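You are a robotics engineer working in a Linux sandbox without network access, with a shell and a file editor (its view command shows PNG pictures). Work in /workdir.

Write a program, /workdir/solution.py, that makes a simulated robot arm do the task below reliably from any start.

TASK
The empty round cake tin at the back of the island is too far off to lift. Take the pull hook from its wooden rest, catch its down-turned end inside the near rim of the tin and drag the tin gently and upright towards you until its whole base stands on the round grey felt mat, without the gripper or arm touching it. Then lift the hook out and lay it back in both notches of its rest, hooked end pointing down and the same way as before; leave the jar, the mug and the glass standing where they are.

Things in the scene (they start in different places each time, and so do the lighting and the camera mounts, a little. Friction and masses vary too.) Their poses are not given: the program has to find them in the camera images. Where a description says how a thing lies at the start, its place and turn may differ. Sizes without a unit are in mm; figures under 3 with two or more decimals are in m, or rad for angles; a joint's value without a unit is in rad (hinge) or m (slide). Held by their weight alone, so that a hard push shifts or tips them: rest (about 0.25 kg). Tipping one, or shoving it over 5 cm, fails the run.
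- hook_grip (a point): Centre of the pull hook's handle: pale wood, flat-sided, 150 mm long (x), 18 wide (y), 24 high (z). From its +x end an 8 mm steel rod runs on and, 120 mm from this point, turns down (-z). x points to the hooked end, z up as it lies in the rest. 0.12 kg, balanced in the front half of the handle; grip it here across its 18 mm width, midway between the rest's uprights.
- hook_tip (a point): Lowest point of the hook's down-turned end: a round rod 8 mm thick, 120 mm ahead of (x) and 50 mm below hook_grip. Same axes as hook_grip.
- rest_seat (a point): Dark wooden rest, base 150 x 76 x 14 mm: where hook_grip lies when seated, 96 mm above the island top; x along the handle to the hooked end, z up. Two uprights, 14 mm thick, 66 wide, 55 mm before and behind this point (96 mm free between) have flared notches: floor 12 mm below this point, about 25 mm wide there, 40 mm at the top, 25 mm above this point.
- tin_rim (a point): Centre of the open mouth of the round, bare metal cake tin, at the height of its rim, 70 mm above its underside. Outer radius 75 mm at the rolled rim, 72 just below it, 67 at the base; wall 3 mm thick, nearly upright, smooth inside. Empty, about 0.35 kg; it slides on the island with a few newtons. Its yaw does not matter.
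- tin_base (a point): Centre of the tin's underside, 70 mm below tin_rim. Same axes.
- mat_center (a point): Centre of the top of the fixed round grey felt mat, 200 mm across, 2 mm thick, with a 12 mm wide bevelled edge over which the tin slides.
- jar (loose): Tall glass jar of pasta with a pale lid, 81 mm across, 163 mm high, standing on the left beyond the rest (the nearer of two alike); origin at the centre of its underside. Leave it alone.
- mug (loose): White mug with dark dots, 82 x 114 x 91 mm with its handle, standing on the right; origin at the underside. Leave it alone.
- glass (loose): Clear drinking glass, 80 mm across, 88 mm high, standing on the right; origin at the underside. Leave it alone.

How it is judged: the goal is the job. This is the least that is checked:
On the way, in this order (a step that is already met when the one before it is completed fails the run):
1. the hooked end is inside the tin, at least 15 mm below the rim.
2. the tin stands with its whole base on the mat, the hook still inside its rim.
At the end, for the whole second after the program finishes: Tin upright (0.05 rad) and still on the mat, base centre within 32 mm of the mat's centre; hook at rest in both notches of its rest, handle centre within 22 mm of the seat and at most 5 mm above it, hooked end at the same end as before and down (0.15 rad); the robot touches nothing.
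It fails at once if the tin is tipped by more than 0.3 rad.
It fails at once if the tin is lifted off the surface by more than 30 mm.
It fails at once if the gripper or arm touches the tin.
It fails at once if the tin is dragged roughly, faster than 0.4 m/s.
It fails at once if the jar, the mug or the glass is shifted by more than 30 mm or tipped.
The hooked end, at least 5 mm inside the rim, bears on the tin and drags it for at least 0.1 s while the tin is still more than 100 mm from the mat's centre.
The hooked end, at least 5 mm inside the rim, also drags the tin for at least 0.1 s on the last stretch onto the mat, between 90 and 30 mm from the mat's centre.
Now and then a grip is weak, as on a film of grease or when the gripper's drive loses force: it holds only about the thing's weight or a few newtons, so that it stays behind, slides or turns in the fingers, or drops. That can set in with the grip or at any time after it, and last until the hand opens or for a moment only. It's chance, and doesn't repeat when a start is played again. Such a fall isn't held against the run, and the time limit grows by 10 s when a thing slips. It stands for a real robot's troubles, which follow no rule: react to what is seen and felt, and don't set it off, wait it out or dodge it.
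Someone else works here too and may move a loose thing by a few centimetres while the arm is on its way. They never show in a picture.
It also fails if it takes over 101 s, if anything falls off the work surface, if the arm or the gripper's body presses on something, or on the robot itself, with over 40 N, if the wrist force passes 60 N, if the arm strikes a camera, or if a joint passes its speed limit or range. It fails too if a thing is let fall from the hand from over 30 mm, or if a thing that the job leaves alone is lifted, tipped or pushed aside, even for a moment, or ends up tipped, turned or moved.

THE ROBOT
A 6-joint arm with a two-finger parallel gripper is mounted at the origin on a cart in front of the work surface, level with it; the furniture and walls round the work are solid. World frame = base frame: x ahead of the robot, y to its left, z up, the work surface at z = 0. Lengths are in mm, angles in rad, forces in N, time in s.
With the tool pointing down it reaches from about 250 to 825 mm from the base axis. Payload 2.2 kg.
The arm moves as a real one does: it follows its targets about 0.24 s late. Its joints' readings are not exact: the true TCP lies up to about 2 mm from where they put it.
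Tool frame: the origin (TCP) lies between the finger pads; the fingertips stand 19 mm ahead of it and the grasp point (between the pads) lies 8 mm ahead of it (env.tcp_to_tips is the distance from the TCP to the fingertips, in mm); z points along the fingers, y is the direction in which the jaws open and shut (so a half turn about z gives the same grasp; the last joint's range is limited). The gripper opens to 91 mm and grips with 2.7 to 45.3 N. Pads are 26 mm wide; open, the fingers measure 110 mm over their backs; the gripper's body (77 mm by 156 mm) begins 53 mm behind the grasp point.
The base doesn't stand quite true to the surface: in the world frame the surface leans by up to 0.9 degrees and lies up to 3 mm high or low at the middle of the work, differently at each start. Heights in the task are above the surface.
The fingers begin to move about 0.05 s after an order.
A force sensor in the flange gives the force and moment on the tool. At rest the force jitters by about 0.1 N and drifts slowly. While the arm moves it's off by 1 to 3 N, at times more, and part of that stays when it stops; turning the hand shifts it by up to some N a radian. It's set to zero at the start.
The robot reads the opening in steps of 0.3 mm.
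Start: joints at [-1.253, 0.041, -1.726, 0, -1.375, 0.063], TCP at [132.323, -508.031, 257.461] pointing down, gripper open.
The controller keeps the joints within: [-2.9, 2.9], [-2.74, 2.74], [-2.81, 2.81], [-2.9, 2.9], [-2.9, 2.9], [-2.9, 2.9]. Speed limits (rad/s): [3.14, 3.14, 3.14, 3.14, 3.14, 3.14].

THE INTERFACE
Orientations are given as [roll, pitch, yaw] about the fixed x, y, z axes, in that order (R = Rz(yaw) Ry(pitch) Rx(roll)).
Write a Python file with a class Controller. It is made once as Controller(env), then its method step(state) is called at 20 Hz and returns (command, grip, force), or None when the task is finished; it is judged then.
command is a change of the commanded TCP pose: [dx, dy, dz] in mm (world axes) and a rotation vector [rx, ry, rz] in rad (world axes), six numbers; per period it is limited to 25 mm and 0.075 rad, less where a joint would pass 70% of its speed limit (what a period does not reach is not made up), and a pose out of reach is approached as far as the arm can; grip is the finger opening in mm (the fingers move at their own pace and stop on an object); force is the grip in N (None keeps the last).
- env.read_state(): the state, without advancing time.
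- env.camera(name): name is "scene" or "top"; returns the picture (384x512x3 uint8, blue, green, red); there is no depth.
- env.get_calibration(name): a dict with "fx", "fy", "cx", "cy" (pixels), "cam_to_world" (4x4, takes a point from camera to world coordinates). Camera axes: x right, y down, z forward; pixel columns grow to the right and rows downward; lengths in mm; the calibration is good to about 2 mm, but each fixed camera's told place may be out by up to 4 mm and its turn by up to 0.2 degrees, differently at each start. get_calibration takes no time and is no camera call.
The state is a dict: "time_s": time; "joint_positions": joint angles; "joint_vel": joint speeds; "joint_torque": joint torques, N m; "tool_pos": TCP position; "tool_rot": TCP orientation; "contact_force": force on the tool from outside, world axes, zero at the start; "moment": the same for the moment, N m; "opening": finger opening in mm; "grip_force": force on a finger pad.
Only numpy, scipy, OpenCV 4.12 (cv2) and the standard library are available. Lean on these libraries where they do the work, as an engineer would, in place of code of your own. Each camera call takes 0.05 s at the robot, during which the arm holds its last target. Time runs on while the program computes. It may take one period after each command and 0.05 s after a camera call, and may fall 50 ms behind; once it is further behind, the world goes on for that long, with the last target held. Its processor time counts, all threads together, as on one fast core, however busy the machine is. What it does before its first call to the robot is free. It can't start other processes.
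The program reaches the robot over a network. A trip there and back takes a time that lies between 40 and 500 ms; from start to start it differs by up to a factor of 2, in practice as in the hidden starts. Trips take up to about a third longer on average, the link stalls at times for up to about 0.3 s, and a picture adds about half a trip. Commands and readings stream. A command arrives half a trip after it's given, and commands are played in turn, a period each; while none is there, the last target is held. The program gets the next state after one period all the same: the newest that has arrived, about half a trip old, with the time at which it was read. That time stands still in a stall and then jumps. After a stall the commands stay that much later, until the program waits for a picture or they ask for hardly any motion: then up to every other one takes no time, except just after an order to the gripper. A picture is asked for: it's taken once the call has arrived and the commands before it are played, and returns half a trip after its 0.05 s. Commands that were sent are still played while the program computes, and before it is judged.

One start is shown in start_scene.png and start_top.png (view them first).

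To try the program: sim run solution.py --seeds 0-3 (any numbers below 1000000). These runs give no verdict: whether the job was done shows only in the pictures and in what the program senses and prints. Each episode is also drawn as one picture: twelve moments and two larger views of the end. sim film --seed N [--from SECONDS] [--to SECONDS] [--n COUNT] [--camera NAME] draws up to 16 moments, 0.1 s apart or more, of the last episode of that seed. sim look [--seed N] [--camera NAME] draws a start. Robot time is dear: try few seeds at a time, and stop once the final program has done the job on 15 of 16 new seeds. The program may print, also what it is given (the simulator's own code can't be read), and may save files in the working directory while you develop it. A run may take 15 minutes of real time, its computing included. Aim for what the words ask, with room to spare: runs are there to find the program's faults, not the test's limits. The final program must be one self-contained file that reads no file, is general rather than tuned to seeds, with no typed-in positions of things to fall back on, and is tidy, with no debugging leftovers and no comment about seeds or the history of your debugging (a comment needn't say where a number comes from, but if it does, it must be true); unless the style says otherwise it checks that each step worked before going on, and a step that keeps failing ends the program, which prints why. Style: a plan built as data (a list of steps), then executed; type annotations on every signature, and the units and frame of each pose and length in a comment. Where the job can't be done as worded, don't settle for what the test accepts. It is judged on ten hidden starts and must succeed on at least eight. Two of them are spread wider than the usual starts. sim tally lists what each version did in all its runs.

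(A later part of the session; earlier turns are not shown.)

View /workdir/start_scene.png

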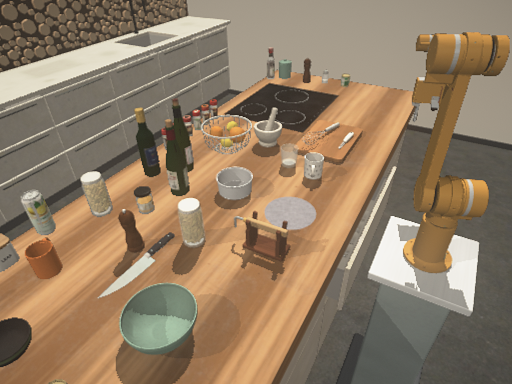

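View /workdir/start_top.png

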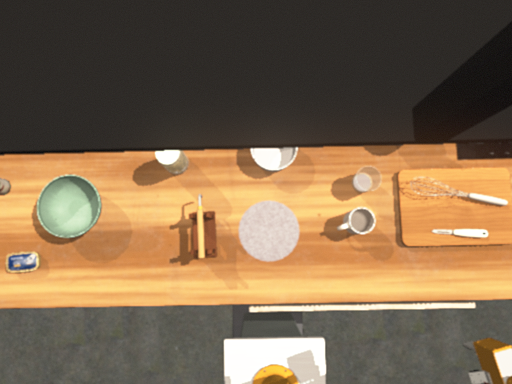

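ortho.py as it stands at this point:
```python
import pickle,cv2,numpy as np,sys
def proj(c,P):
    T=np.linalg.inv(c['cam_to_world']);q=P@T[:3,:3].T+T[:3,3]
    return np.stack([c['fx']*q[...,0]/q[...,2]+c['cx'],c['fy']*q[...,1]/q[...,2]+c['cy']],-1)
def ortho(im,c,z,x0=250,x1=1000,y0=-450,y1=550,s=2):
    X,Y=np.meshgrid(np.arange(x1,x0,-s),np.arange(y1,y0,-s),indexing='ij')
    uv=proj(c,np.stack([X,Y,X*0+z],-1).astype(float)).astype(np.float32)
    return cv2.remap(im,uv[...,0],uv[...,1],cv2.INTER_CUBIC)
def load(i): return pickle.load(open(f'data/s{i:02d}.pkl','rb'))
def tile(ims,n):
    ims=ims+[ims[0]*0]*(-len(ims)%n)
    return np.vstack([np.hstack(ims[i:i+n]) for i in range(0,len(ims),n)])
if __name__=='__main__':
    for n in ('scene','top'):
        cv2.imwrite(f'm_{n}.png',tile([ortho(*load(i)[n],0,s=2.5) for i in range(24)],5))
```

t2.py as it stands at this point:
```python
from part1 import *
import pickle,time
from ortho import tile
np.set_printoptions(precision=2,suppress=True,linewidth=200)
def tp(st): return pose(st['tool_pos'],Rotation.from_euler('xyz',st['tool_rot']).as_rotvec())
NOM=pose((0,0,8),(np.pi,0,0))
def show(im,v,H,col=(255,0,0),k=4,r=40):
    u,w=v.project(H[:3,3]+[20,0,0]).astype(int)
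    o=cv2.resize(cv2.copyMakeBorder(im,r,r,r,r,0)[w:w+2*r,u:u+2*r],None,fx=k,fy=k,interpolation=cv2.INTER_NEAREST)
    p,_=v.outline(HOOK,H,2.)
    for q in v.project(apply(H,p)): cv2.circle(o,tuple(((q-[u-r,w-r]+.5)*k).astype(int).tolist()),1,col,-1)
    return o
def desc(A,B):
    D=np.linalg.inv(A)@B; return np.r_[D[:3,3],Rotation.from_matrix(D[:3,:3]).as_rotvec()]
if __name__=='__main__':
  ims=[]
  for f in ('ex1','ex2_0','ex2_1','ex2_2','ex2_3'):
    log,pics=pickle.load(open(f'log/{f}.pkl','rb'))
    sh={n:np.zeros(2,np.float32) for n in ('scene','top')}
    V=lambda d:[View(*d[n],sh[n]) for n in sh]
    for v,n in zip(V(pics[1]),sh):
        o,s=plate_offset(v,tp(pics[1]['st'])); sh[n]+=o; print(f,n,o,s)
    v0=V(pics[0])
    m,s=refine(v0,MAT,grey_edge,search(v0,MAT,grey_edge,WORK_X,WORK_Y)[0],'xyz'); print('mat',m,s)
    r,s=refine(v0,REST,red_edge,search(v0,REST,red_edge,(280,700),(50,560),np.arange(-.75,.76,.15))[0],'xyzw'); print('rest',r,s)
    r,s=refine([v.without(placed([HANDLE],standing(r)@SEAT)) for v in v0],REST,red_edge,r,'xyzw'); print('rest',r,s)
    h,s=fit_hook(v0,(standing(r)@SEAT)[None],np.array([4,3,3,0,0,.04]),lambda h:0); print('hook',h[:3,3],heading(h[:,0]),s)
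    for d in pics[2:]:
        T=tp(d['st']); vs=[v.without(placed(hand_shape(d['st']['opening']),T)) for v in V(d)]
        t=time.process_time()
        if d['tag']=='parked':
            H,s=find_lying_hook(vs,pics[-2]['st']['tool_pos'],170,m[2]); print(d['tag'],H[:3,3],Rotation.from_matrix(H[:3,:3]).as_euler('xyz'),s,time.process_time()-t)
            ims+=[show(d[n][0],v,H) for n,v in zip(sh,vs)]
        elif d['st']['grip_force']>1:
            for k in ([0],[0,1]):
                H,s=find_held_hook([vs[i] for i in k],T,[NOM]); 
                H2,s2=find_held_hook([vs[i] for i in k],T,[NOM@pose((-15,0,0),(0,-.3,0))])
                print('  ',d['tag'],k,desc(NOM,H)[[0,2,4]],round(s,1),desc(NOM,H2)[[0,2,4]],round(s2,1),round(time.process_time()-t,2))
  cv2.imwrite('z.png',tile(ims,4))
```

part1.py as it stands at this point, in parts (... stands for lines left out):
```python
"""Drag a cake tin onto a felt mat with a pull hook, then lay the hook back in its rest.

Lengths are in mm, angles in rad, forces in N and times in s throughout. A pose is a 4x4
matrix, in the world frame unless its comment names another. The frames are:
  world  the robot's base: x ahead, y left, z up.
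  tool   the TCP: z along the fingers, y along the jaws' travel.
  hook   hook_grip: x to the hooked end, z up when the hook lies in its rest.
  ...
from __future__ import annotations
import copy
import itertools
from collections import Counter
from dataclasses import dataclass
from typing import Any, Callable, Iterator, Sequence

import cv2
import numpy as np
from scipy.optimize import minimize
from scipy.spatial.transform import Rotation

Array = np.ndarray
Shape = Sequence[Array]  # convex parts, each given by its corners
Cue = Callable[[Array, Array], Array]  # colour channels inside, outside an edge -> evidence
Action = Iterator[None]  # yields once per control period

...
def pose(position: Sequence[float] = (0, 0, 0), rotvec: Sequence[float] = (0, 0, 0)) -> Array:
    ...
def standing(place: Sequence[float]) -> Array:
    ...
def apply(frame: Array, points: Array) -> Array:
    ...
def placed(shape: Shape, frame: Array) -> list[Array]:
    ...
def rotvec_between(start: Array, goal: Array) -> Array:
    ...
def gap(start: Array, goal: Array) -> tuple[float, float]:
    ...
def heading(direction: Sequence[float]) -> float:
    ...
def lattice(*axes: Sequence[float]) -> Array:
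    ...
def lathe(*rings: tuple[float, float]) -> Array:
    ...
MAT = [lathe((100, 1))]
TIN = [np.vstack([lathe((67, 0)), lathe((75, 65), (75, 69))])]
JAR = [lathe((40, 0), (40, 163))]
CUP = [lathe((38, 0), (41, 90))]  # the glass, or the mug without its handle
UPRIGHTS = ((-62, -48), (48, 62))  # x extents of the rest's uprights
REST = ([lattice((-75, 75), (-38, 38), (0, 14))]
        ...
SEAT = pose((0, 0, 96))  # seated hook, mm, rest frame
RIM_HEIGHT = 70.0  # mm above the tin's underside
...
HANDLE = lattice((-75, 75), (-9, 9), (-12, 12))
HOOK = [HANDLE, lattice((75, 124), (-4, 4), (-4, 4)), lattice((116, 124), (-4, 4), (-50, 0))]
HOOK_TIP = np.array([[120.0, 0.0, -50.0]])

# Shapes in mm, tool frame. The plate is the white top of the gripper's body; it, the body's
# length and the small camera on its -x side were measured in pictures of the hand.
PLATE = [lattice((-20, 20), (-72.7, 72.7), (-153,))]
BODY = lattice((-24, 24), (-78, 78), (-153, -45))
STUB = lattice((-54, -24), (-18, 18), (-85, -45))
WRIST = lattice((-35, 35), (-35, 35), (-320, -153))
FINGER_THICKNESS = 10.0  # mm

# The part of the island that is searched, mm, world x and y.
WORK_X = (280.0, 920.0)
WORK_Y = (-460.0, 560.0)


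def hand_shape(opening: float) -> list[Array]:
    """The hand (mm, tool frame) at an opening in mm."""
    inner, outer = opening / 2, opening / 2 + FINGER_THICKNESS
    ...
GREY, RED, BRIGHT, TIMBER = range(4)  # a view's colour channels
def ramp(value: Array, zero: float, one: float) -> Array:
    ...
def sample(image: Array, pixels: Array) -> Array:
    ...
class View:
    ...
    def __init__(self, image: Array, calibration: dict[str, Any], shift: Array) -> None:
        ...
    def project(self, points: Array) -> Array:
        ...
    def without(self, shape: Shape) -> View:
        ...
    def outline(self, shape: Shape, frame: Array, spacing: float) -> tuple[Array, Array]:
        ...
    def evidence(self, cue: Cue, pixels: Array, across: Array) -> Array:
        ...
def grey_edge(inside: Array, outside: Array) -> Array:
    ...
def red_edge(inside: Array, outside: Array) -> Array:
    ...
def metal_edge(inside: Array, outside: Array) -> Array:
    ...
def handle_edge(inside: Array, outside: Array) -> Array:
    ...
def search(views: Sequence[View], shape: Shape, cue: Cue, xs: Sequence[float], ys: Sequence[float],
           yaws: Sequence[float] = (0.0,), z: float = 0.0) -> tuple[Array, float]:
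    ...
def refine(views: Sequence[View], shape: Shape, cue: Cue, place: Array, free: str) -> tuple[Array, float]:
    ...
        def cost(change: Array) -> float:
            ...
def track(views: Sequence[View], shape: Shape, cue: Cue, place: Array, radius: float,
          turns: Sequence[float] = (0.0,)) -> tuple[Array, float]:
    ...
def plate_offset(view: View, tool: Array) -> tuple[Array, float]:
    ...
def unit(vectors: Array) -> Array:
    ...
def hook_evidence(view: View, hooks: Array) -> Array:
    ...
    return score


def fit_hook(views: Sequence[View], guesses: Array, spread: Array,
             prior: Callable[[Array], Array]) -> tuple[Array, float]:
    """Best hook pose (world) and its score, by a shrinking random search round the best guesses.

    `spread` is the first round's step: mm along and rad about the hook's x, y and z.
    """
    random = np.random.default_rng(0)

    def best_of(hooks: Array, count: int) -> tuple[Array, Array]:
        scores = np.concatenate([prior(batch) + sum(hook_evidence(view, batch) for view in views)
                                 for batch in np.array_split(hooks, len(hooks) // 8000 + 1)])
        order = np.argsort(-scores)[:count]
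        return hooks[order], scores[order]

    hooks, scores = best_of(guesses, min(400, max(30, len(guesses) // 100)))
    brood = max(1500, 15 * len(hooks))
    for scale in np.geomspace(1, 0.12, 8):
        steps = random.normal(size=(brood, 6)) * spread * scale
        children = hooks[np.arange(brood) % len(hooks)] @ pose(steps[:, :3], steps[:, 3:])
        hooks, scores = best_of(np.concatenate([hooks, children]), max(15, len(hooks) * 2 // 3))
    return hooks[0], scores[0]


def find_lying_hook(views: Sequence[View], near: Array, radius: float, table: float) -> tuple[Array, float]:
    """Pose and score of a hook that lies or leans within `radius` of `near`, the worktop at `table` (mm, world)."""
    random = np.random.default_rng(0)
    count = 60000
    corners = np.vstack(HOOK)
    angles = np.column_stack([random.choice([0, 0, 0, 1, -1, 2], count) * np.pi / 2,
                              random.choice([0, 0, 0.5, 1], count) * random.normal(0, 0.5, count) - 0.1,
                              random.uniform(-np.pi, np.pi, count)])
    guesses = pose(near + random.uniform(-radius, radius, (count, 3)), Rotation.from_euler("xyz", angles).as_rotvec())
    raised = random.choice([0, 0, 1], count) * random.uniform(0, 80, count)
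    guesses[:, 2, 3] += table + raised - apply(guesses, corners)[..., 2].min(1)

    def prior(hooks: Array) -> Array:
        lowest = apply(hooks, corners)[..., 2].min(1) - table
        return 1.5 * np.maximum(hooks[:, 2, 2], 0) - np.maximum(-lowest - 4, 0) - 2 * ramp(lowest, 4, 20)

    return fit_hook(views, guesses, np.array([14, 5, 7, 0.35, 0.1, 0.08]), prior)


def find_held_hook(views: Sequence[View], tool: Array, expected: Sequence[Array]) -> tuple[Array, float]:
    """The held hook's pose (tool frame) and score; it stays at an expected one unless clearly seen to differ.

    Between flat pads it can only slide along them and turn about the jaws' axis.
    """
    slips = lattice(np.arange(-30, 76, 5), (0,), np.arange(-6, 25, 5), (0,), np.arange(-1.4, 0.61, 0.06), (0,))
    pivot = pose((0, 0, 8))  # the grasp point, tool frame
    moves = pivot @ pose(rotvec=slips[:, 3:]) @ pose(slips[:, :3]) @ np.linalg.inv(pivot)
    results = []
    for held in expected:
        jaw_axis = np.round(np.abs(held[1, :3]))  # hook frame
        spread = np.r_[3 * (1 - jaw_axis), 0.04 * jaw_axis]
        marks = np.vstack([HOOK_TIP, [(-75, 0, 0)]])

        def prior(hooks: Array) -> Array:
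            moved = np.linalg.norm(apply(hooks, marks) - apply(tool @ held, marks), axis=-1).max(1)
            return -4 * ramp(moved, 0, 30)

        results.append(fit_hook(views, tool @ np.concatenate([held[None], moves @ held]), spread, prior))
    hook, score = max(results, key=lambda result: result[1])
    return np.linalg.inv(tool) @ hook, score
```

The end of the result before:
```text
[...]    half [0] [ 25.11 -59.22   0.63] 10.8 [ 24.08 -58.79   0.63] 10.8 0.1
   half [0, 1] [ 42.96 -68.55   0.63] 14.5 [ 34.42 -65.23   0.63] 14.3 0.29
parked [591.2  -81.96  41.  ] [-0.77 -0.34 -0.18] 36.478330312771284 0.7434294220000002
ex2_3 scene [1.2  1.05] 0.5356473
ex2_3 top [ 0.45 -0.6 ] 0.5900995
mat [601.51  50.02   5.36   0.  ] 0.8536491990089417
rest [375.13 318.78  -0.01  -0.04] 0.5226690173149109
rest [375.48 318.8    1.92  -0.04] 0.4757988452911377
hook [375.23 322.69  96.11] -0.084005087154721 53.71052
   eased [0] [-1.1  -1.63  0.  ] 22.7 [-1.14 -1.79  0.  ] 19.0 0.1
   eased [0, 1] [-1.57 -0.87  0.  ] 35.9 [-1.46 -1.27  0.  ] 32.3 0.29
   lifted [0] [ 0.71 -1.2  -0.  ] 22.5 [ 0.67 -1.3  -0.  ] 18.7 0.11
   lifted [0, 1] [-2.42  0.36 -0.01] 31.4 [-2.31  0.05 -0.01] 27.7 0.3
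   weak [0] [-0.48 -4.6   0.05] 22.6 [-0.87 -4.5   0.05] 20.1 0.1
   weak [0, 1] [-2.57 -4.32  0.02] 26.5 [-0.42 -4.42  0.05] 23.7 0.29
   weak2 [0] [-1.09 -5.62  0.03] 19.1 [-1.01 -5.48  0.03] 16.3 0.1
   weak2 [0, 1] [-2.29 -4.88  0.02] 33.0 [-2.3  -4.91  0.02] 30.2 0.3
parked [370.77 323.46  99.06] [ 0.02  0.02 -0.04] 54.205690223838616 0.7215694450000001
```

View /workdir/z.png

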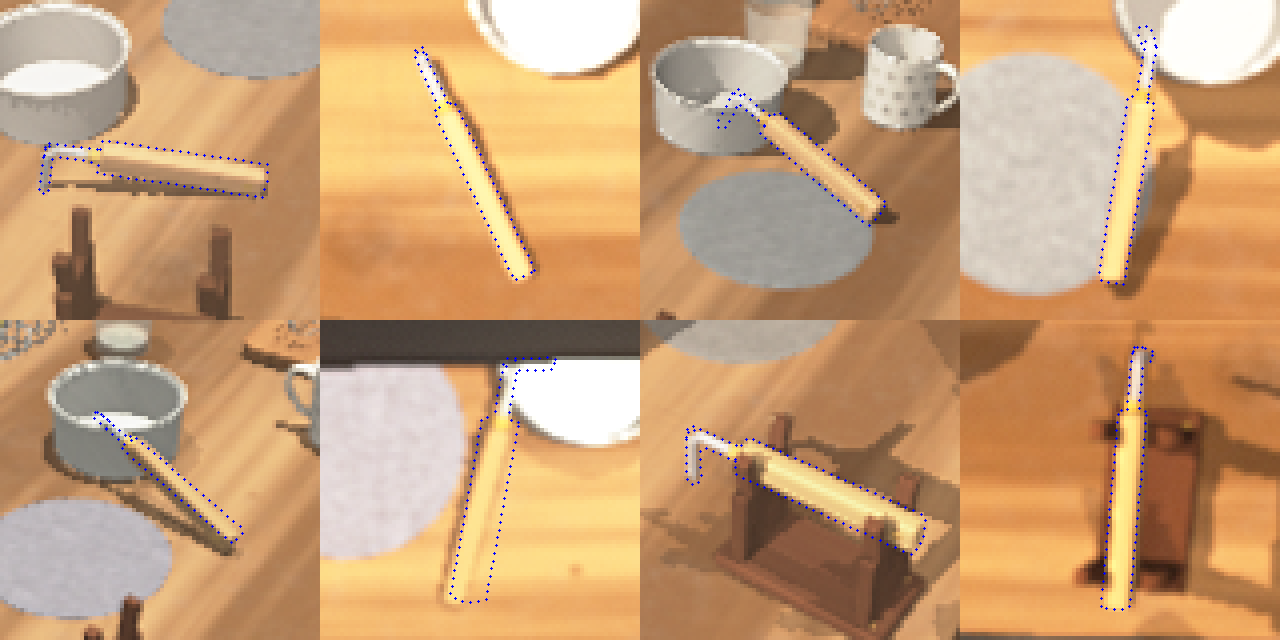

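```bash
cd /workdir; export OMP_NUM_THREADS=1 OPENBLAS_NUM_THREADS=1; cat > t3.py <<'E'
from t2 import *
import part1
D=[]
for f in ('ex1','ex2_0','ex2_1','ex2_2','ex2_3'):
    log,pics=pickle.load(open(f'log/{f}.pkl','rb'))
    for n in ('scene','top'):
        D.append([(View(*d[n],np.zeros(2,np.float32)),tp(d['st'])) for d in pics[1:] if d['tag']!='roll2'])
g=lattice(*[np.arange(-3.5,3.51,.1)]*2)
for H in (147,150,153,156,159):
  for W,L in ((20,72.7),):
    tot=0;sh=[]
    for P in D:
        s=0
        for v,T in P:
            p,n=v.outline([lattice((-W,W),(-L,L),(-H,))],T,1.5); s=s+v.evidence(grey_edge,v.project(apply(T,p))+g[:,None],.7*n)
        tot+=s.max(); sh.append(g[s.argmax()])
    print(H,W,L,tot,np.mean(sh[::2],0),np.mean(sh[1::2],0))
E
python3 t3.py
python3 - <<'E'
s=open('/workdir/part1.py').read()
s=s.replace("""    `spread` is the first round's step: mm along and rad about the hook's x, y and z.
""","""    Each row of `spread` is a first-round step that the hook may take: mm and rad, hook frame.
""").replace("random.normal(size=(brood, 6)) * spread * scale","random.normal(size=(brood, len(spread))) @ spread * scale").replace("np.array([14, 5, 7, 0.35, 0.1, 0.08])","np.diag([14, 5, 7, 0.35, 0.1, 0.08])").replace("random.uniform(0, 80, count)","random.uniform(0, 90, count)")
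s=s[:s.index("def find_held_hook")]+'''def displacement(hooks: Array, hook: Array) -> Array:
    """How far (mm) the further of the hook's two ends is between poses of the same frame."""
    ends = np.vstack([HOOK_TIP, (-75, 0, 0)])
    return np.linalg.norm(apply(hooks, ends) - apply(hook, ends), axis=-1).max(-1)


def find_held_hook(views: Sequence[View], tool: Array, expected: Array) -> tuple[Array, float]:
    """The held hook's pose (tool frame) and score; it stays as expected unless clearly seen to differ.

    Between flat pads it can only slide along them and turn about the jaws' axis.
    """
    slips = lattice(np.arange(-30, 76, 5), (0,), np.arange(-6, 25, 5), (0,), np.arange(-1.4, 0.61, 0.06), (0,))
    moves = GRASP_POINT @ pose(rotvec=slips[:, 3:]) @ pose(slips[:, :3]) @ np.linalg.inv(GRASP_POINT)
    across, jaws, down = expected[:3, :3]  # the tool's axes, hook frame
    spread = block_diag(3 * np.array([across, down]), 0.04 * jaws)

    def prior(hooks: Array) -> Array:
        return -4 * ramp(displacement(hooks, tool @ expected), 0, 30)

    hook, score = fit_hook(views, tool @ np.concatenate([expected[None], moves @ expected]), spread, prior)
    return np.linalg.inv(tool) @ hook, score

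'''
s=s.replace("from scipy.optimize import minimize\n","from scipy.linalg import block_diag\nfrom scipy.optimize import minimize\nfrom scipy.spatial import ConvexHull\n")
s=s.replace("FINGER_THICKNESS = 10.0  # mm\n","""FINGER_THICKNESS = 10.0  # mm
GRASP_POINT = pose((0, 0, 8))  # mm, tool frame
FLIP = pose(rotvec=(np.pi, 0, 0))  # turns a frame whose z is up into a tool that points down
""")
open('/workdir/part1.py','w').write(s)
E
cat > part2.py <<'E'

class Setback(Exception):
    """A step did not work; the job is planned anew from what is then known."""


def confirmed(found: tuple[Array, float], least: float, name: str) -> Array:
    """The result of a fit, provided that its score is high enough."""
    result, score = found
    if score < least:
        raise Setback(f"the {name} is not clearly seen (score {score:.2f})")
    return result


class Scene:
    """Places (world) of the things on the island, from a pair of unobstructed views."""

    def __init__(self, side: View, top: View) -> None:
        both = [side, top]
        mat = confirmed(search(both, MAT, grey_edge, WORK_X, WORK_Y), 0.3, "mat")
        tin = confirmed(search([side], TIN, grey_edge, WORK_X, WORK_Y), 0.4, "tin")
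        rest = confirmed(search(both, REST, red_edge, WORK_X, (0, WORK_Y[1]), np.arange(-0.9, 0.91, 0.15)), 0.12, "rest")
        self.mat, self.tin, self.rest = mat, tin, rest
        self.side, self.top = side, top
        self.measure()
        self.bystanders: list[tuple[Shape, Array]] = []  # the jar, the mug and the glass
        known = placed(MAT, standing(self.mat)) + placed(TIN, standing(self.tin))
        for shape, ys, views in ((JAR, (0, WORK_Y[1]), [side]), (CUP, (WORK_Y[0], 0), both), (CUP, (WORK_Y[0], 0), both)):
            place, _ = search([view.without(known) for view in views], shape, grey_edge, WORK_X, ys)
            self.bystanders.append((shape, place))
            known += placed(shape, standing(place))

    def measure(self) -> None:
        """Fit the mat, the tin and the rest finely, with the cameras' present corrections."""
        both = [self.side, self.top]
        self.mat, _ = refine(both, MAT, grey_edge, self.mat, "xyz")
        self.tin, _ = refine([self.side], TIN, grey_edge, np.r_[self.tin[:2], self.mat[2:]], "xy")
        rest, _ = refine(both, REST, red_edge, self.rest, "xyzw")
        self.rest_as_seen, _ = refine([self.side], REST, red_edge, rest, "xyw")  # by the side view alone
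        # The handle shows the rest's line more sharply than the rest's own outline does.
        spread = np.diag([4, 3, 3, 0, 0, 0.04])
        hook = confirmed(fit_hook(both, (standing(rest) @ SEAT)[None], spread, lambda hooks: 0), 18, "hook")
        self.rest = np.r_[hook[:2, 3], (rest[2] + hook[2, 3] - SEAT[2, 3]) / 2, heading(hook[:, 0])]

    @property
    def table(self) -> float:
        """Height of the worktop (mm, world) about the middle of the work."""
        return (self.mat[2] + self.rest[2]) / 2

    @property
    def seat(self) -> Array:
        """World pose of the hook when it lies in its rest."""
        return standing(self.rest) @ SEAT

    def to_mat(self) -> Array:
        """Level vector (mm, world) from the tin to the mat's centre."""
        return np.r_[self.mat[:2] - self.tin[:2], 0]

    def obstacles(self, with_tin: bool) -> list[Array]:
        """Convex parts (mm, world) that the hand has to keep clear of."""
        things = [(REST, self.rest), *self.bystanders] + [(TIN, self.tin)] * with_tin
        return [part for shape, place in things for part in placed(shape, standing(place))]

    def follow_tin(self, views: Sequence[View], expected: Array, radius: float) -> None:
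        """Update the tin, which is within `radius` (mm) of an expected place."""
        jar, place = self.bystanders[0]
        views = [views[0].without(placed(jar, standing(place))), *views[1:]]
        self.tin = confirmed(track(views, TIN, metal_edge, expected, radius), 0.2, "tin")

    def follow_rest(self, side: View) -> None:
        """Update the rest if it has been moved."""
        place, score = track([side], REST, red_edge, self.rest_as_seen, 55, (-0.24, -0.12, 0, 0.12, 0.24))
        change = place - self.rest_as_seen
        if score > 0.1 and (np.linalg.norm(change[:2]) > 5 or abs(change[3]) > 0.08):
            self.rest, self.rest_as_seen = self.rest + change, place

    def follow_bystanders(self, side: View) -> None:
        """Update those of the jar, the mug and the glass that are in plain view."""
        side = side.without(placed(MAT, standing(self.mat)) + placed(TIN, standing(self.tin)))
        for index, (shape, place) in enumerate(self.bystanders):
            moved, score = track([side], shape, grey_edge, place, 50)
            if score > 0.4:
                self.bystanders[index] = (shape, moved)


# ---------------------------------------------------------------------------- choosing poses

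TIP_DEPTH = 26.0  # mm below the rim while dragging
TIP_REACH = 63.5  # mm from the tin's axis to the tip's, when the tip bears on the wall
TIP_ENTRY = 22.0  # mm from the tin's axis, towards the mat, where the tip goes in
WRIST_CENTRE = np.array([[0.0, 0.0, -282.0]])  # mm, tool frame
WRIST_REACH = (260.0, 800.0)  # mm from the base axis


def filled(shape: Shape) -> Array:
    """Points about 12 mm apart that fill a shape made of boxes."""
    return np.vstack([lattice(*[np.linspace(low, high, int((high - low) / 12) + 2)
                                for low, high in zip(part.min(0), part.max(0))]) for part in shape])


def clearance(shape: Shape, tools: Array, obstacles: Shape) -> Array:
    """Per tool pose (world), the least distance (mm) of a shape (tool frame) from obstacles and the reach's limits."""
    points = apply(tools, filled(shape)).astype(np.float32)
    radius = np.linalg.norm(apply(tools, WRIST_CENTRE)[..., 0, :2], axis=-1)
    least = np.minimum(radius - WRIST_REACH[0], WRIST_REACH[1] - radius)
    for part in obstacles:
        near = np.all((points > part.min(0) - 40) & (points < part.max(0) + 40), axis=-1)
        faces = ConvexHull(part).equations.astype(np.float32)
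        distances = np.full(near.shape, 40, np.float32)
        distances[near] = (points[near] @ faces[:, :3].T + faces[:, 3]).max(1)
        least = np.minimum(least, distances.min(-1))
    return least


def lowest(shape: Shape, frames: Array) -> Array:
    """World height (mm) of a shape's lowest corner in each of the frames."""
    return apply(frames, np.vstack(shape))[..., 2].min(-1)


def choose_grasp(scene: Scene, hook: Array, opening: float) -> Array:
    """Tool pose (world) with level jaws round the handle, as near its middle and as square as there is room for."""
    along = hook[:3, 0]
    level = pose(hook[:3, 3], (0, 0, heading(along))) @ pose(rotvec=(0, -np.arcsin(along[2]), 0))
    slide, lean = lattice(np.arange(-56, 41, 8), np.arange(-0.9, 0.91, 0.15)).T
    tools = (level @ pose(np.outer(slide, (1, 0, 0)), np.outer(lean, (0, 1, 0)))
             @ pose((0, 0, -1)) @ FLIP @ np.linalg.inv(GRASP_POINT))
    hand = hand_shape(opening)
    raised = np.maximum(scene.table + 5 - lowest(hand, tools), 0)
    tools[:, 2, 3] += raised
    way_in = tools[:, None] @ pose([(0, 0, 0), (0, 0, -35), (0, 0, -70)])
    room = clearance(hand, way_in, scene.obstacles(with_tin=True)).min(1)
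    tilt = np.arccos(np.clip(-tools[:, 2, 2], -1, 1))
    best = np.argmax(np.minimum(room, 12) - 0.1 * np.abs(slide) - 6 * np.abs(lean) - 0.5 * raised - 30 * ramp(tilt, 0.6, 1.6))
    if room[best] < 3:
        raise Setback("there is no room for the fingers round the handle")
    return tools[best]


def tool_for_tip(tip: Array, yaw: float, held: Array) -> Array:
    """Tool pose(s) (world) that hold the hook level at a yaw, its tip at world point(s) in mm."""
    return pose(tip, (0, 0, yaw)) @ pose(-HOOK_TIP[0]) @ np.linalg.inv(held)


def tip_in_tin(scene: Scene, travel: float | Array) -> Array:
    """World point(s) at dragging depth, `travel` mm from the tin's axis towards the mat."""
    return scene.tin[:3] + (0, 0, RIM_HEIGHT - TIP_DEPTH) + np.multiply.outer(travel, unit(scene.to_mat()))


def choose_drag_yaw(scene: Scene, held: Array) -> float:
    """The hook's yaw (rad) for the drag: clear of everything, near the pull's line, and not hiding the tin."""
    pull = heading(-scene.to_mat())
    yaws = np.arange(max(pull - 1.8, -1.4), min(pull + 1.8, 1.5), 0.1)
    tips = tip_in_tin(scene, np.linspace(TIP_ENTRY, np.linalg.norm(scene.to_mat()) + TIP_REACH + 10, 8))
    tools = np.array([tool_for_tip(tips, yaw, held) for yaw in yaws])
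    room = clearance(hand_shape(18) + placed(HOOK, held), tools, scene.obstacles(with_tin=False)).min(1)
    best = np.argmax(np.minimum(room, 22) - 5 * np.abs(yaws - np.clip(pull, -0.2, 0.9)))
    if room[best] < 4:
        raise Setback("there is no room to drag the tin")
    return yaws[best]


def choose_laying(scene: Scene, held: Array, opening: float) -> Array:
    """Tool pose (world) that lays the hook in both notches.

    A hook that is askew in the fingers is laid as straight as the hand has room for and settles
    when let go. One that is upside down is laid on its side, to be turned further next time.
    """
    shift, pitch, roll, face = lattice(np.arange(-24, 25, 6), (-0.25, -0.12, 0, 0.12, 0.25),
                                       (-0.4, -0.2, 0, 0.2, 0.4), (-np.pi / 2, 0, np.pi / 2)).T
    rise = 62 * np.abs(np.sin(pitch)) + 14 * np.abs(np.sin(roll)) + 1
    turns = Rotation.from_euler("xy", np.c_[roll + face, pitch]).as_rotvec()
    tools = scene.seat @ pose(np.c_[shift, 0 * shift, rise], turns) @ np.linalg.inv(held)
    cost = 0.15 * np.abs(shift) + 14 * np.abs(pitch) + 6 * np.abs(roll) + 20 * np.abs(face)
    usable = tools[:, 2, 2] < -np.cos(1.25)  # the hand leans no further than this
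    if not usable.any():
        raise Setback("the hand cannot lean far enough to lay the hook")
    tools, cost, hand = tools[usable], cost[usable], hand_shape(opening)
    room = np.minimum(clearance(hand, tools, scene.obstacles(with_tin=True)), lowest(hand, tools) - scene.table)
    best = np.argmax(2 * np.minimum(room, 8) - cost)
    if room[best] < 1:
        raise Setback("there is no room for the hand at the rest")
    return tools[best]


def possible_holds(held: Array, opening: float) -> list[Array]:
    """Hook poses (tool frame) along the same line whose width matches an opening in mm, the nearest first."""
    along = unit(held[:3, 0] * (1, 0, 1))
    square = pose(held[:3, 3] * (1, 0, 1), (0, -np.arcsin(along[2]), 0)) @ FLIP
    rolls = np.arange(-11, 13) * np.pi / 12
    misfit = np.abs(18 * np.abs(np.cos(rolls)) + 24 * np.abs(np.sin(rolls)) - opening)
    holds = square @ pose(rotvec=np.outer(rolls[misfit < misfit.min() + 0.5], (1, 0, 0)))
    return sorted(holds, key=lambda hold: gap(hold, held)[1])


# ---------------------------------------------------------------------------- the robot

PERIOD = 0.05  # s
TRAVEL_SPEED, NEAR_SPEED, DRAG_SPEED, TOUCH_SPEED = 380.0, 170.0, 110.0, 35.0  # mm/s, at the peak
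TURN_SPEED = 1.1  # rad/s, at the peak
ACCELERATION = 1100.0  # mm/s^2, at the peak
FIRM, GENTLE = 45.0, 8.0  # grip forces, N
BUMP = 14.0  # N of change in the wrist force that ends a careful move


class Robot:
    """The arm, the gripper and the cameras. Motions are generators that set the target once a period."""

    def __init__(self, env: Any) -> None:
        self.env = env
        self.state: dict[str, Any] = env.read_state()
        self.target = self.tool  # commanded tool pose, world
        self.sent = self.tool  # the part of it that has been passed on
        self.grip = float(self.state["opening"])  # commanded opening, mm
        self.force = FIRM
        self.shifts = {name: np.zeros(2, np.float32) for name in ("scene", "top")}  # pixels

    @property
    def tool(self) -> Array:
        """Measured tool pose, world."""
        return pose(self.state["tool_pos"], Rotation.from_euler("xyz", self.state["tool_rot"]).as_rotvec())

    def command(self) -> tuple[Array, float, float]:
        """This period's change of pose (mm and rad, world), opening (mm) and grip force (N)."""
        change = np.r_[self.target[:3, 3] - self.sent[:3, 3], rotvec_between(self.sent, self.target)]
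        self.sent = self.target
        return change, self.grip, self.force

    def look(self, name: str) -> View:
        """A new picture from one of the cameras."""
        return View(self.env.camera(name), self.env.get_calibration(name), self.shifts[name])

    def hand(self) -> list[Array]:
        """The hand's parts, mm, world."""
        return placed(hand_shape(self.state["opening"]), self.tool)

    def wait(self, seconds: float, done: Callable[[], bool] = lambda: False) -> Action:
        """Hold the target for a time, or until a condition is met."""
        for _ in range(round(seconds / PERIOD)):
            yield
            if done():
                return

    def move(self, goal: Array, speed: float, round_base: bool = False, careful: bool = False) -> Action:
        """Ease the target to a tool pose (world), straight or round the base; a careful move backs off from a bump."""
        start, baseline = self.target, self.state["contact_force"]
        ends = np.array([start[:3, 3], goal[:3, 3]])
        radii, bearings = np.hypot(ends[:, 0], ends[:, 1]), np.arctan2(ends[:, 1], ends[:, 0])
        distance, angle = gap(start, goal)
        if round_base:
            distance = max(distance, radii.mean() * np.ptp(bearings))
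        if distance < 0.3 and angle < 0.003:
            return
        duration = np.pi / 2 * max(distance / speed, angle / TURN_SPEED, np.sqrt(2 * distance / ACCELERATION))
        turn = rotvec_between(start, goal)
        for phase in np.linspace(0, np.pi, int(duration / PERIOD) + 2)[1:]:
            weights = np.array([1 + np.cos(phase), 1 - np.cos(phase)]) / 2
            self.target = pose(rotvec=weights[1] * turn) @ start
            self.target[:3, 3] = weights @ ends
            if round_base:
                self.target[:2, 3] = weights @ radii * np.array([np.cos(weights @ bearings), np.sin(weights @ bearings)])
            yield
            if careful and np.linalg.norm(self.state["contact_force"] - baseline) > BUMP:
                yield from self.move(start, NEAR_SPEED)
                raise Setback("the hand ran into something")

    def shift(self, offset: Sequence[float], speed: float) -> Action:
        """Move the target by an offset in mm, world axes."""
        yield from self.move(pose(offset) @ self.target, speed)

    def settle(self) -> Action:
        """Wait until the arm stands at its target."""
        def arrived(slack: float = 1.0) -> bool:
            distance, angle = gap(self.tool, self.target)
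            return distance < 2.5 * slack and angle < 0.015 * slack and np.abs(self.state["joint_vel"]).max() < 0.02 * slack

        yield from self.wait(2.5, arrived)
        if not arrived(slack=2.5):
            self.target = self.sent = self.tool
            raise Setback("the arm did not reach its target")

    def open(self, opening: float) -> Action:
        """Open the fingers to `opening` mm."""
        self.grip, self.force = opening, FIRM
        yield from self.wait(2.5, lambda: self.state["opening"] > opening - 2)

    def close(self) -> Action:
        """Close the fingers softly on whatever is between them, then squeeze."""
        self.grip, self.force = 0.0, GENTLE
        yield from self.wait(2.0, lambda: self.state["grip_force"] > GENTLE / 2 or self.state["opening"] < 5)
        self.force = FIRM
        yield from self.wait(1.2, lambda: self.state["grip_force"] > FIRM * 0.8)


# ---------------------------------------------------------------------------- the job

OPENING = 44.0  # mm, for taking the handle
CLEAR_HEIGHT = 175.0  # mm above the worktop at which things pass over the jar
PARK = standing((300, -240, 260, -0.5)) @ FLIP  # tool pose, world, that hides nothing from the cameras
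SLIP = 14.0  # mm that an end of the hook must move in the fingers to count as a slip
PLAIN_VIEW = 11.0  # least score of a held hook whose pose is believed
TRIES = 3  # failures of one step that end the program
ROUNDS = 16  # plans that end the program


@dataclass(frozen=True)
class Step:
    """One step of a plan; it raises Setback if its own check finds that it did not work."""
    name: str
    run: Callable[[], Action]


class Controller:
    """Builds the plan for the present situation, runs it, and plans again after a setback."""

    def __init__(self, env: Any) -> None:
        self.robot = Robot(env)
        self.scene: Scene | None = None
        self.calibrated = False
        self.hook: Array | None = None  # world pose of the hook while it lies in a known place
        self.held: Array | None = None  # its pose in the tool frame while it is held
        self.fit_to_drag = False  # the hold is square and has not slipped
        self.drag_yaw = 0.0  # rad, world
        self.tin_placed = False
        self.job = self.execute()

    def step(self, state: dict[str, Any]) -> tuple[Array, float, float] | None:
        """One control period."""
        self.robot.state = state
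        try:
            next(self.job)
        except StopIteration:
            return None
        return self.robot.command()

    def plan(self) -> list[Step]:
        """The steps that lead on from what is known now; none once the job is done."""
        fetch = [Step("go to the hook", self.go_to_hook), Step("grip the handle", self.grip_handle),
                 Step("lift the hook", self.lift_hook)]
        pull = [Step("go to the tin", self.go_to_tin), Step("hook in", self.hook_in),
                Step("drag the tin", self.drag_tin), Step("unhook", self.unhook)]
        stow = [Step("go to the rest", self.go_to_rest), Step("lay the hook", self.lay_hook),
                Step("check the result", self.check_result)]
        if self.scene is None:
            return [Step("survey", self.survey), *fetch, *pull, *stow]
        if self.held is not None:
            return pull + stow if self.fit_to_drag and not self.tin_placed else stow
        if self.hook is None:
            return [Step("find the hook", self.find_hook)]
        return [] if self.tin_placed and self.is_seated(self.hook) else fetch

    def execute(self) -> Action:
        """Run plans until the job is done or a step keeps failing."""
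        failures: Counter[str] = Counter()
        for _ in range(ROUNDS):
            steps = self.plan()
            if not steps:
                print("Done: the tin is on the mat and the hook is in its rest.")
                return
            for step in steps:
                try:
                    for _ in step.run():
                        yield
                        self.check_hold()
                except Setback as setback:
                    failures[step.name] += 1
                    print(f"{self.robot.state['time_s']:.1f} s, '{step.name}' failed: {setback}.")
                    if failures[step.name] == TRIES:
                        print(f"Stopping: '{step.name}' has failed {TRIES} times.")
                        return
                    break
        print(f"Stopping: the job is not done after {ROUNDS} plans.")

    # Helpers.

    def check_hold(self) -> None:
        """Notice, every period, fingers that have closed on nothing."""
        if self.held is not None and self.robot.state["opening"] < 12:
            self.held = None
            raise Setback("the hook fell out of the fingers")

    def is_seated(self, hook: Array) -> bool:
        """Whether a hook pose (world) is in both notches, the right way round."""
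        offset = np.linalg.inv(self.scene.seat) @ hook
        roll, pitch, yaw = Rotation.from_matrix(offset[:3, :3]).as_rotvec()
        return bool(np.all(np.abs(np.r_[offset[:3, 3], roll, pitch, yaw]) < (14, 9, 9, 0.25, 0.1, 0.15)))

    def look(self, *names: str) -> list[View]:
        """New pictures, without what the hand covers."""
        return [self.robot.look(name).without(self.robot.hand()) for name in names]

    def travel_over(self, goal: Array) -> Action:
        """Rise until hand and hook clear everything, cross to above a tool pose (world), and stop there."""
        robot = self.robot
        load = hand_shape(OPENING) + ([] if self.held is None else placed(HOOK, self.held))
        up, over = (pose((0, 0, max(self.scene.table + CLEAR_HEIGHT - lowest(load, tool), 0))) @ tool
                    for tool in (robot.target, goal))
        yield from robot.move(up, NEAR_SPEED)
        bearing = heading(up[:3, 3])
        if abs(heading((pose(rotvec=(0, 0, -bearing)) @ up)[:, 0])) > 1.8:  # unwind the last joint first
            yield from robot.move(pose(up[:3, 3], (0, 0, bearing)) @ FLIP, NEAR_SPEED)
        yield from robot.move(over, TRAVEL_SPEED, round_base=True)
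        yield from robot.settle()

    def has_slipped(self, views: Sequence[View]) -> bool:
        """Whether the hook is plainly seen to have moved in the fingers; if so, its new pose is noted."""
        held, score = find_held_hook(views, self.robot.tool, self.held)
        if score < PLAIN_VIEW or displacement(held, self.held) < SLIP:
            return False
        self.held, self.fit_to_drag = held, False
        return True

    def let_go(self) -> Action:
        """Open the fingers and draw them back along their own axis."""
        self.held = self.hook = None
        yield from self.robot.open(OPENING)
        yield from self.robot.move(self.robot.target @ pose((0, 0, -80)), NEAR_SPEED)

    # Steps.

    def survey(self) -> Action:
        """Find everything while the arm is still out of the way."""
        self.scene = Scene(self.robot.look("scene"), self.robot.look("top"))
        self.hook = self.scene.seat
        yield

    def find_hook(self) -> Action:
        """Clear the cameras' view and find the hook wherever it has come to lie."""
        scene, last_held = self.scene, self.robot.tool[:3, 3]
        yield from self.travel_over(PARK)
        views = self.look("scene", "top")
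        scene.follow_rest(views[0])
        scene.follow_tin(views[:1], scene.tin, np.linalg.norm(scene.to_mat()) + 40)
        self.tin_placed = self.tin_placed and np.linalg.norm(scene.to_mat()) < 24
        found = find_lying_hook(views, last_held, 170, scene.table)
        if found[1] < 30:
            middle = (scene.rest[:3] + scene.mat[:3]) / 2
            found = max(found, find_lying_hook(views, middle, 320, scene.table), key=lambda fit: fit[1])
        self.hook = confirmed(found, 18, "hook")

    def go_to_hook(self) -> Action:
        """Stop above the hook; there, correct the cameras against the hand and see whether the rest has moved."""
        robot, scene = self.robot, self.scene
        robot.grip = OPENING
        yield from self.travel_over(choose_grasp(scene, self.hook, OPENING) @ pose((0, 0, -70)))
        if self.calibrated:
            return
        views = [robot.look("scene"), robot.look("top")]
        for view in views:
            offset, score = plate_offset(view, robot.tool)
            if score > 0.2:
                view.shift += offset
        self.calibrated = True
        scene.measure()
        scene.follow_rest(views[0].without(robot.hand()))
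        self.hook = scene.seat

    def grip_handle(self) -> Action:
        """Close on the handle, and check its width and the fingers' force."""
        robot, hook = self.robot, self.hook
        grasp = choose_grasp(self.scene, hook, OPENING)
        self.hook = None
        yield from robot.move(grasp @ pose((0, 0, -45)), NEAR_SPEED)
        yield from robot.move(grasp, NEAR_SPEED / 2, careful=True)
        yield from robot.settle()
        yield from robot.close()
        opening, force = robot.state["opening"], robot.state["grip_force"]
        if not 15 < opening < 32 or force < FIRM / 2:
            yield from self.let_go()
            self.hook = hook if 15 < opening < 20 and self.is_seated(hook) else None
            raise Setback(f"the fingers closed to {opening:.0f} mm with {force:.0f} N")
        self.held = possible_holds(np.linalg.inv(grasp) @ hook, opening)[0]
        distance, angle = gap(self.held, GRASP_POINT @ FLIP)
        self.fit_to_drag = distance < 20 and angle < 0.2

    def lift_hook(self) -> Action:
        """Raise the hook a little and see that it has come along; if not, set it down again."""
        robot, grasp = self.robot, self.robot.target
        yield from robot.shift((0, 0, 22), NEAR_SPEED)
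        yield from robot.settle()
        if self.has_slipped(self.look("scene", "top")):
            robot.force = GENTLE
            yield from robot.move(grasp, TOUCH_SPEED)
            yield from self.let_go()
            raise Setback("the hook slipped in the fingers")

    def go_to_tin(self) -> Action:
        """Stop above the tin and look again at it, at its neighbours and at the hook."""
        scene = self.scene
        yaw = choose_drag_yaw(scene, self.held)
        yield from self.travel_over(tool_for_tip(tip_in_tin(scene, TIP_ENTRY), yaw, self.held))
        views = self.look("scene")
        scene.follow_tin(views, scene.tin, 80)
        scene.follow_bystanders(views[0])
        if self.has_slipped(views):
            raise Setback("the hook slipped in the fingers")
        self.drag_yaw = choose_drag_yaw(scene, self.held)

    def hook_in(self) -> Action:
        """Lower the tip into the tin, and check that the tin is round it."""
        robot, scene = self.robot, self.scene
        tip = tip_in_tin(scene, TIP_ENTRY)
        entry = tool_for_tip(tip, self.drag_yaw, self.held)
        yield from robot.move(pose((0, 0, robot.target[2, 3] - entry[2, 3])) @ entry, NEAR_SPEED)
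        yield from robot.move(entry, NEAR_SPEED, careful=True)
        yield from robot.settle()
        scene.follow_tin(self.look("scene"), scene.tin, 60)
        if np.linalg.norm(tip[:2] - scene.tin[:2]) > TIP_REACH:
            raise Setback("the tip is not inside the tin")

    def drag_tin(self) -> Action:
        """Pull the tin most of the way, look, and pull the rest of the way."""
        robot, scene = self.robot, self.scene
        line = unit(scene.to_mat())
        lag = 0.0  # mm by which the tin has trailed its expected place
        for _ in range(4):
            distance, pull = np.linalg.norm(scene.to_mat()), unit(scene.to_mat())
            if distance < (8 if pull @ line > 0.7 else 18):
                self.tin_placed = True
                return
            stretch = distance if distance < 120 else distance - 70
            expected = scene.tin + np.r_[stretch * pull, 0]
            tip = tip_in_tin(scene, TIP_REACH + stretch + lag)
            yield from robot.move(tool_for_tip(tip, self.drag_yaw, self.held), DRAG_SPEED, careful=True)
            yield from robot.settle()
            views = self.look("scene", "top") if stretch == distance else self.look("scene")
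            scene.follow_tin(views, expected - np.r_[stretch / 2 * pull, 0], stretch / 2 + 35)
            lag += (expected - scene.tin)[:3] @ pull
            if lag > 40:
                break
        self.fit_to_drag = False
        yield from self.unhook()
        raise Setback("the tin does not follow the hook")

    def unhook(self) -> Action:
        """Free the tip from the wall and lift it above the rim."""
        robot = self.robot
        tip = apply(robot.target @ self.held, HOOK_TIP)[0]
        yield from robot.shift(np.r_[15 * unit(self.scene.tin[:2] - tip[:2]), 0], DRAG_SPEED)
        yield from robot.move(pose((0, 0, TIP_DEPTH + 20)) @ robot.target, DRAG_SPEED, careful=True)

    def go_to_rest(self) -> Action:
        """Stop above the rest and look again at it and at how the hook sits in the fingers."""
        robot, scene = self.robot, self.scene
        yield from self.travel_over(scene.seat @ FLIP)
        views = self.look("scene", "top")
        scene.follow_rest(views[0])
        holds = possible_holds(self.held, robot.state["opening"])
        fits = [find_held_hook(views, robot.tool, hold) for hold in holds]
        best = np.argmax([score - 3 * (index > 0) for index, (_, score) in enumerate(fits)])
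        held = confirmed(fits[best], PLAIN_VIEW / 2, "hook")
        if not self.fit_to_drag or displacement(held, self.held) > SLIP * 0.7:
            self.held, self.fit_to_drag = held, False

    def lay_hook(self) -> Action:
        """Lower the hook into the notches, the last bit slowly and with a yielding grip, and let go."""
        robot = self.robot
        laying = choose_laying(self.scene, self.held, OPENING)
        if gap(robot.target, laying)[1] > 0.1:
            yield from self.travel_over(laying)
        yield from robot.move(pose((0, 0, 60)) @ laying, NEAR_SPEED)
        yield from robot.move(pose((0, 0, 10)) @ laying, NEAR_SPEED / 2, careful=True)
        robot.force = GENTLE
        yield from robot.move(laying, TOUCH_SPEED)
        yield from robot.wait(0.3)
        yield from self.let_go()

    def check_result(self) -> Action:
        """See that the hook lies in its rest and that a tin that was placed is still on the mat."""
        scene = self.scene
        yield from self.travel_over(scene.seat @ FLIP)
        views = self.look("scene", "top")
        if self.tin_placed:
            scene.follow_tin(views, scene.tin, 50)
            self.tin_placed = np.linalg.norm(scene.to_mat()) < 24
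        guesses = scene.seat @ pose(lattice(np.arange(-30, 31, 5), (0,), (0,))[:, None], [(0, 0, 0), (1.57, 0, 0), (-1.57, 0, 0)])
        hook, score = fit_hook(views, guesses.reshape(-1, 4, 4), np.diag([4, 2, 3, 0.15, 0.04, 0.03]), lambda hooks: 0)
        if score < 18 or not self.is_seated(hook):
            raise Setback("the hook is not seen to lie in its rest")
        self.hook = hook
E
cat part1.py part2.py > solution.py
cat > t4.py <<'E'
from solution import *
import solution as S,time
from ortho import load
np.set_printoptions(precision=2,suppress=True,linewidth=200)
NOM=GRASP_POINT@FLIP
for i in range(24):
    d=load(i);t=time.process_time()
    v=[View(*d[n],np.zeros(2,np.float32)) for n in ('scene','top')]
    sc=Scene(*v); t1=time.process_time()-t
    g=choose_grasp(sc,sc.seat,44); t2=time.process_time()-t
    y=choose_drag_yaw(sc,NOM); t3=time.process_time()-t
    tips=tip_in_tin(sc,np.linspace(22,np.linalg.norm(sc.to_mat())+73,12))
    room=clearance(hand_shape(18)+placed(HOOK,NOM),tool_for_tip(tips,y,NOM),sc.obstacles(False)).min()
    t=time.process_time();l=choose_laying(sc,NOM,44);t4=time.process_time()-t
    path=sc.tin[:2]+np.linspace(0,1,30)[:,None]*sc.to_mat()[:2]
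    print(i,np.array([t1,t2,t3,t4]),'D %.0f pull %.2f yaw %.2f room %.0f'%(np.linalg.norm(sc.to_mat()),heading(-sc.to_mat()),y,room),np.array(gap(g@NOM,sc.seat)),np.array(gap(l@NOM,sc.seat)),[p[:2].astype(int).tolist() for _,p in sc.bystanders],[int(np.linalg.norm(path-p[:2],axis=1).min()-115) for _,p in sc.bystanders])
E
python3 t4.py
```

```text
147 20 72.7 34.29692 [ 0.72 -0.9 ] [-0.32  0.18]
150 20 72.7 34.80344 [ 0.7  -0.04] [-0.26  0.14]
153 20 72.7 35.058544 [0.7 0.8] [-0.22  0.18]
156 20 72.7 34.418674 [0.68 1.66] [-0.18  0.12]
159 20 72.7 33.288704 [0.64 2.52] [-0.18  0.06]
0 [1.05 1.33 1.42 0.16] D 235 pull 1.07 yaw 0.37 room 32 [1. 0.] [1. 0.] [[726, 286], [488, -316], [720, -334]] [102, 86, 131]
1 [1.03 1.3  1.42 0.17] D 233 pull -0.38 yaw -0.20 room 40 [1. 0.] [1. 0.] [[690, 316], [458, -340], [660, -304]] [162, 302, 199]
2 [1.02 1.29 1.4  0.16] D 219 pull 0.58 yaw 0.18 room 34 [1. 0.] [1. 0.] [[690, 320], [446, -270], [714, -294]] [215, 115, 91]
3 [1.01 1.28 1.38 0.16] D 172 pull -0.80 yaw -0.20 room 40 [1. 0.] [1. 0.] [[720, 326], [482, -288], [696, -316]] [220, 211, 92]
4 [1.01 1.27 1.35 0.16] D 206 pull -1.31 yaw -0.10 room 25 [1. 0.] [1. 0.] [[714, 304], [464, -288], [708, -346]] [100, 229, 125]
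5 [1.01 1.29 1.4  0.17] D 215 pull -0.69 yaw -0.20 room 23 [1. 0.] [1. 0.] [[772, 304], [542, -294], [732, -346]] [209, 166, 160]
6 [1.03 1.31 1.43 0.17] D 207 pull 0.32 yaw 0.30 room 40 [1. 0.] [1. 0.] [[766, 316], [572, -276], [684, -316]] [80, 216, 276]
7 [1.03 1.32 1.4  0.17] D 238 pull -1.22 yaw -0.20 room 24 [1. 0.] [1. 0.] [[726, 274], [506, -270], [708, -352]] [83, 182, 102]
8 [1.   1.27 1.37 0.17] D 249 pull -0.71 yaw -1.20 room 22 [1. 0.] [1. 0.] [[720, 304], [524, -288], [684, -340]] [103, 246, 200]
9 [1.02 1.3  1.37 0.17] D 198 pull 1.38 yaw 0.88 room 40 [1. 0.] [1. 0.] [[708, 280], [464, -252], [750, -300]] [118, 132, 49]
10 [1.02 1.3  1.42 0.18] D 198 pull -0.04 yaw 0.00 room 40 [1. 0.] [1. 0.] [[784, 344], [446, -264], [702, -282]] [306, 101, 93]
11 [1.03 1.31 1.41 0.17] D 201 pull -0.75 yaw -0.20 room 40 [1. 0.] [1. 0.] [[732, 280], [506, -322], [672, -340]] [276, 95, 35]
12 [1.01 1.28 1.37 0.17] D 213 pull -1.01 yaw -0.20 room 37 [1. 0.] [1. 0.] [[756, 292], [476, -294], [684, -294]] [172, 188, 44]
13 [1.04 1.32 1.4  0.17] D 264 pull -1.21 yaw -0.20 room 22 [1. 0.] [1. 0.] [[708, 310], [506, -316], [500, -334]] [172, 145, 158]
14 [1.04 1.36 1.45 0.18] D 184 pull -1.08 yaw -0.20 room 40 [1. 0.] [1. 0.] [[756, 304], [548, -322], [696, -334]] [170, 181, 98]
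15 [1.13 1.47 1.63 0.2 ] D 258 pull 0.64 yaw 0.64 room 27 [1. 0.] [1. 0.] [[696, 304], [458, -276], [708, -270]] [129, 114, 117]
16 [1.02 1.32 1.4  0.17] D 166 pull -1.21 yaw -0.20 room 28 [1. 0.] [1. 0.] [[714, 304], [518, -304], [666, -370]] [190, 136, 109]
17 [1.01 1.29 1.38 0.17] D 234 pull -0.93 yaw -0.20 room 40 [1. 0.] [1. 0.] [[750, 268], [424, -328], [666, -328]] [169, 243, 65]
18 [0.99 1.27 1.39 0.17] D 235 pull 0.39 yaw 0.40 room 40 [1. 0.] [1. 0.] [[766, 250], [506, -246], [744, -328]] [143, 38, 195]
19 [1.01 1.29 1.41 0.17] D 200 pull -0.20 yaw -0.20 room 40 [1. 0.] [1. 0.] [[750, 268], [482, -216], [684, -358]] [213, 96, 183]
20 [1.01 1.29 1.4  0.16] D 182 pull -0.29 yaw -0.20 room 40 [1. 0.] [1. 0.] [[756, 320], [554, -282], [690, -364]] [330, 73, 127]
21 [1.01 1.29 1.39 0.17] D 262 pull -0.75 yaw -0.20 room 40 [1. 0.] [1. 0.] [[696, 338], [458, -328], [726, -358]] [255, 190, 58]
22 [1.01 1.3  1.4  0.17] D 205 pull -0.60 yaw -0.20 room 26 [1. 0.] [1. 0.] [[720, 292], [476, -240], [642, -310]] [217, 142, 107]
23 [1.02 1.3  1.42 0.17] D 171 pull 0.22 yaw 0.20 room 40 [1. 0.] [1. 0.] [[702, 268], [524, -252], [666, -252]] [77, 194, 191]
```

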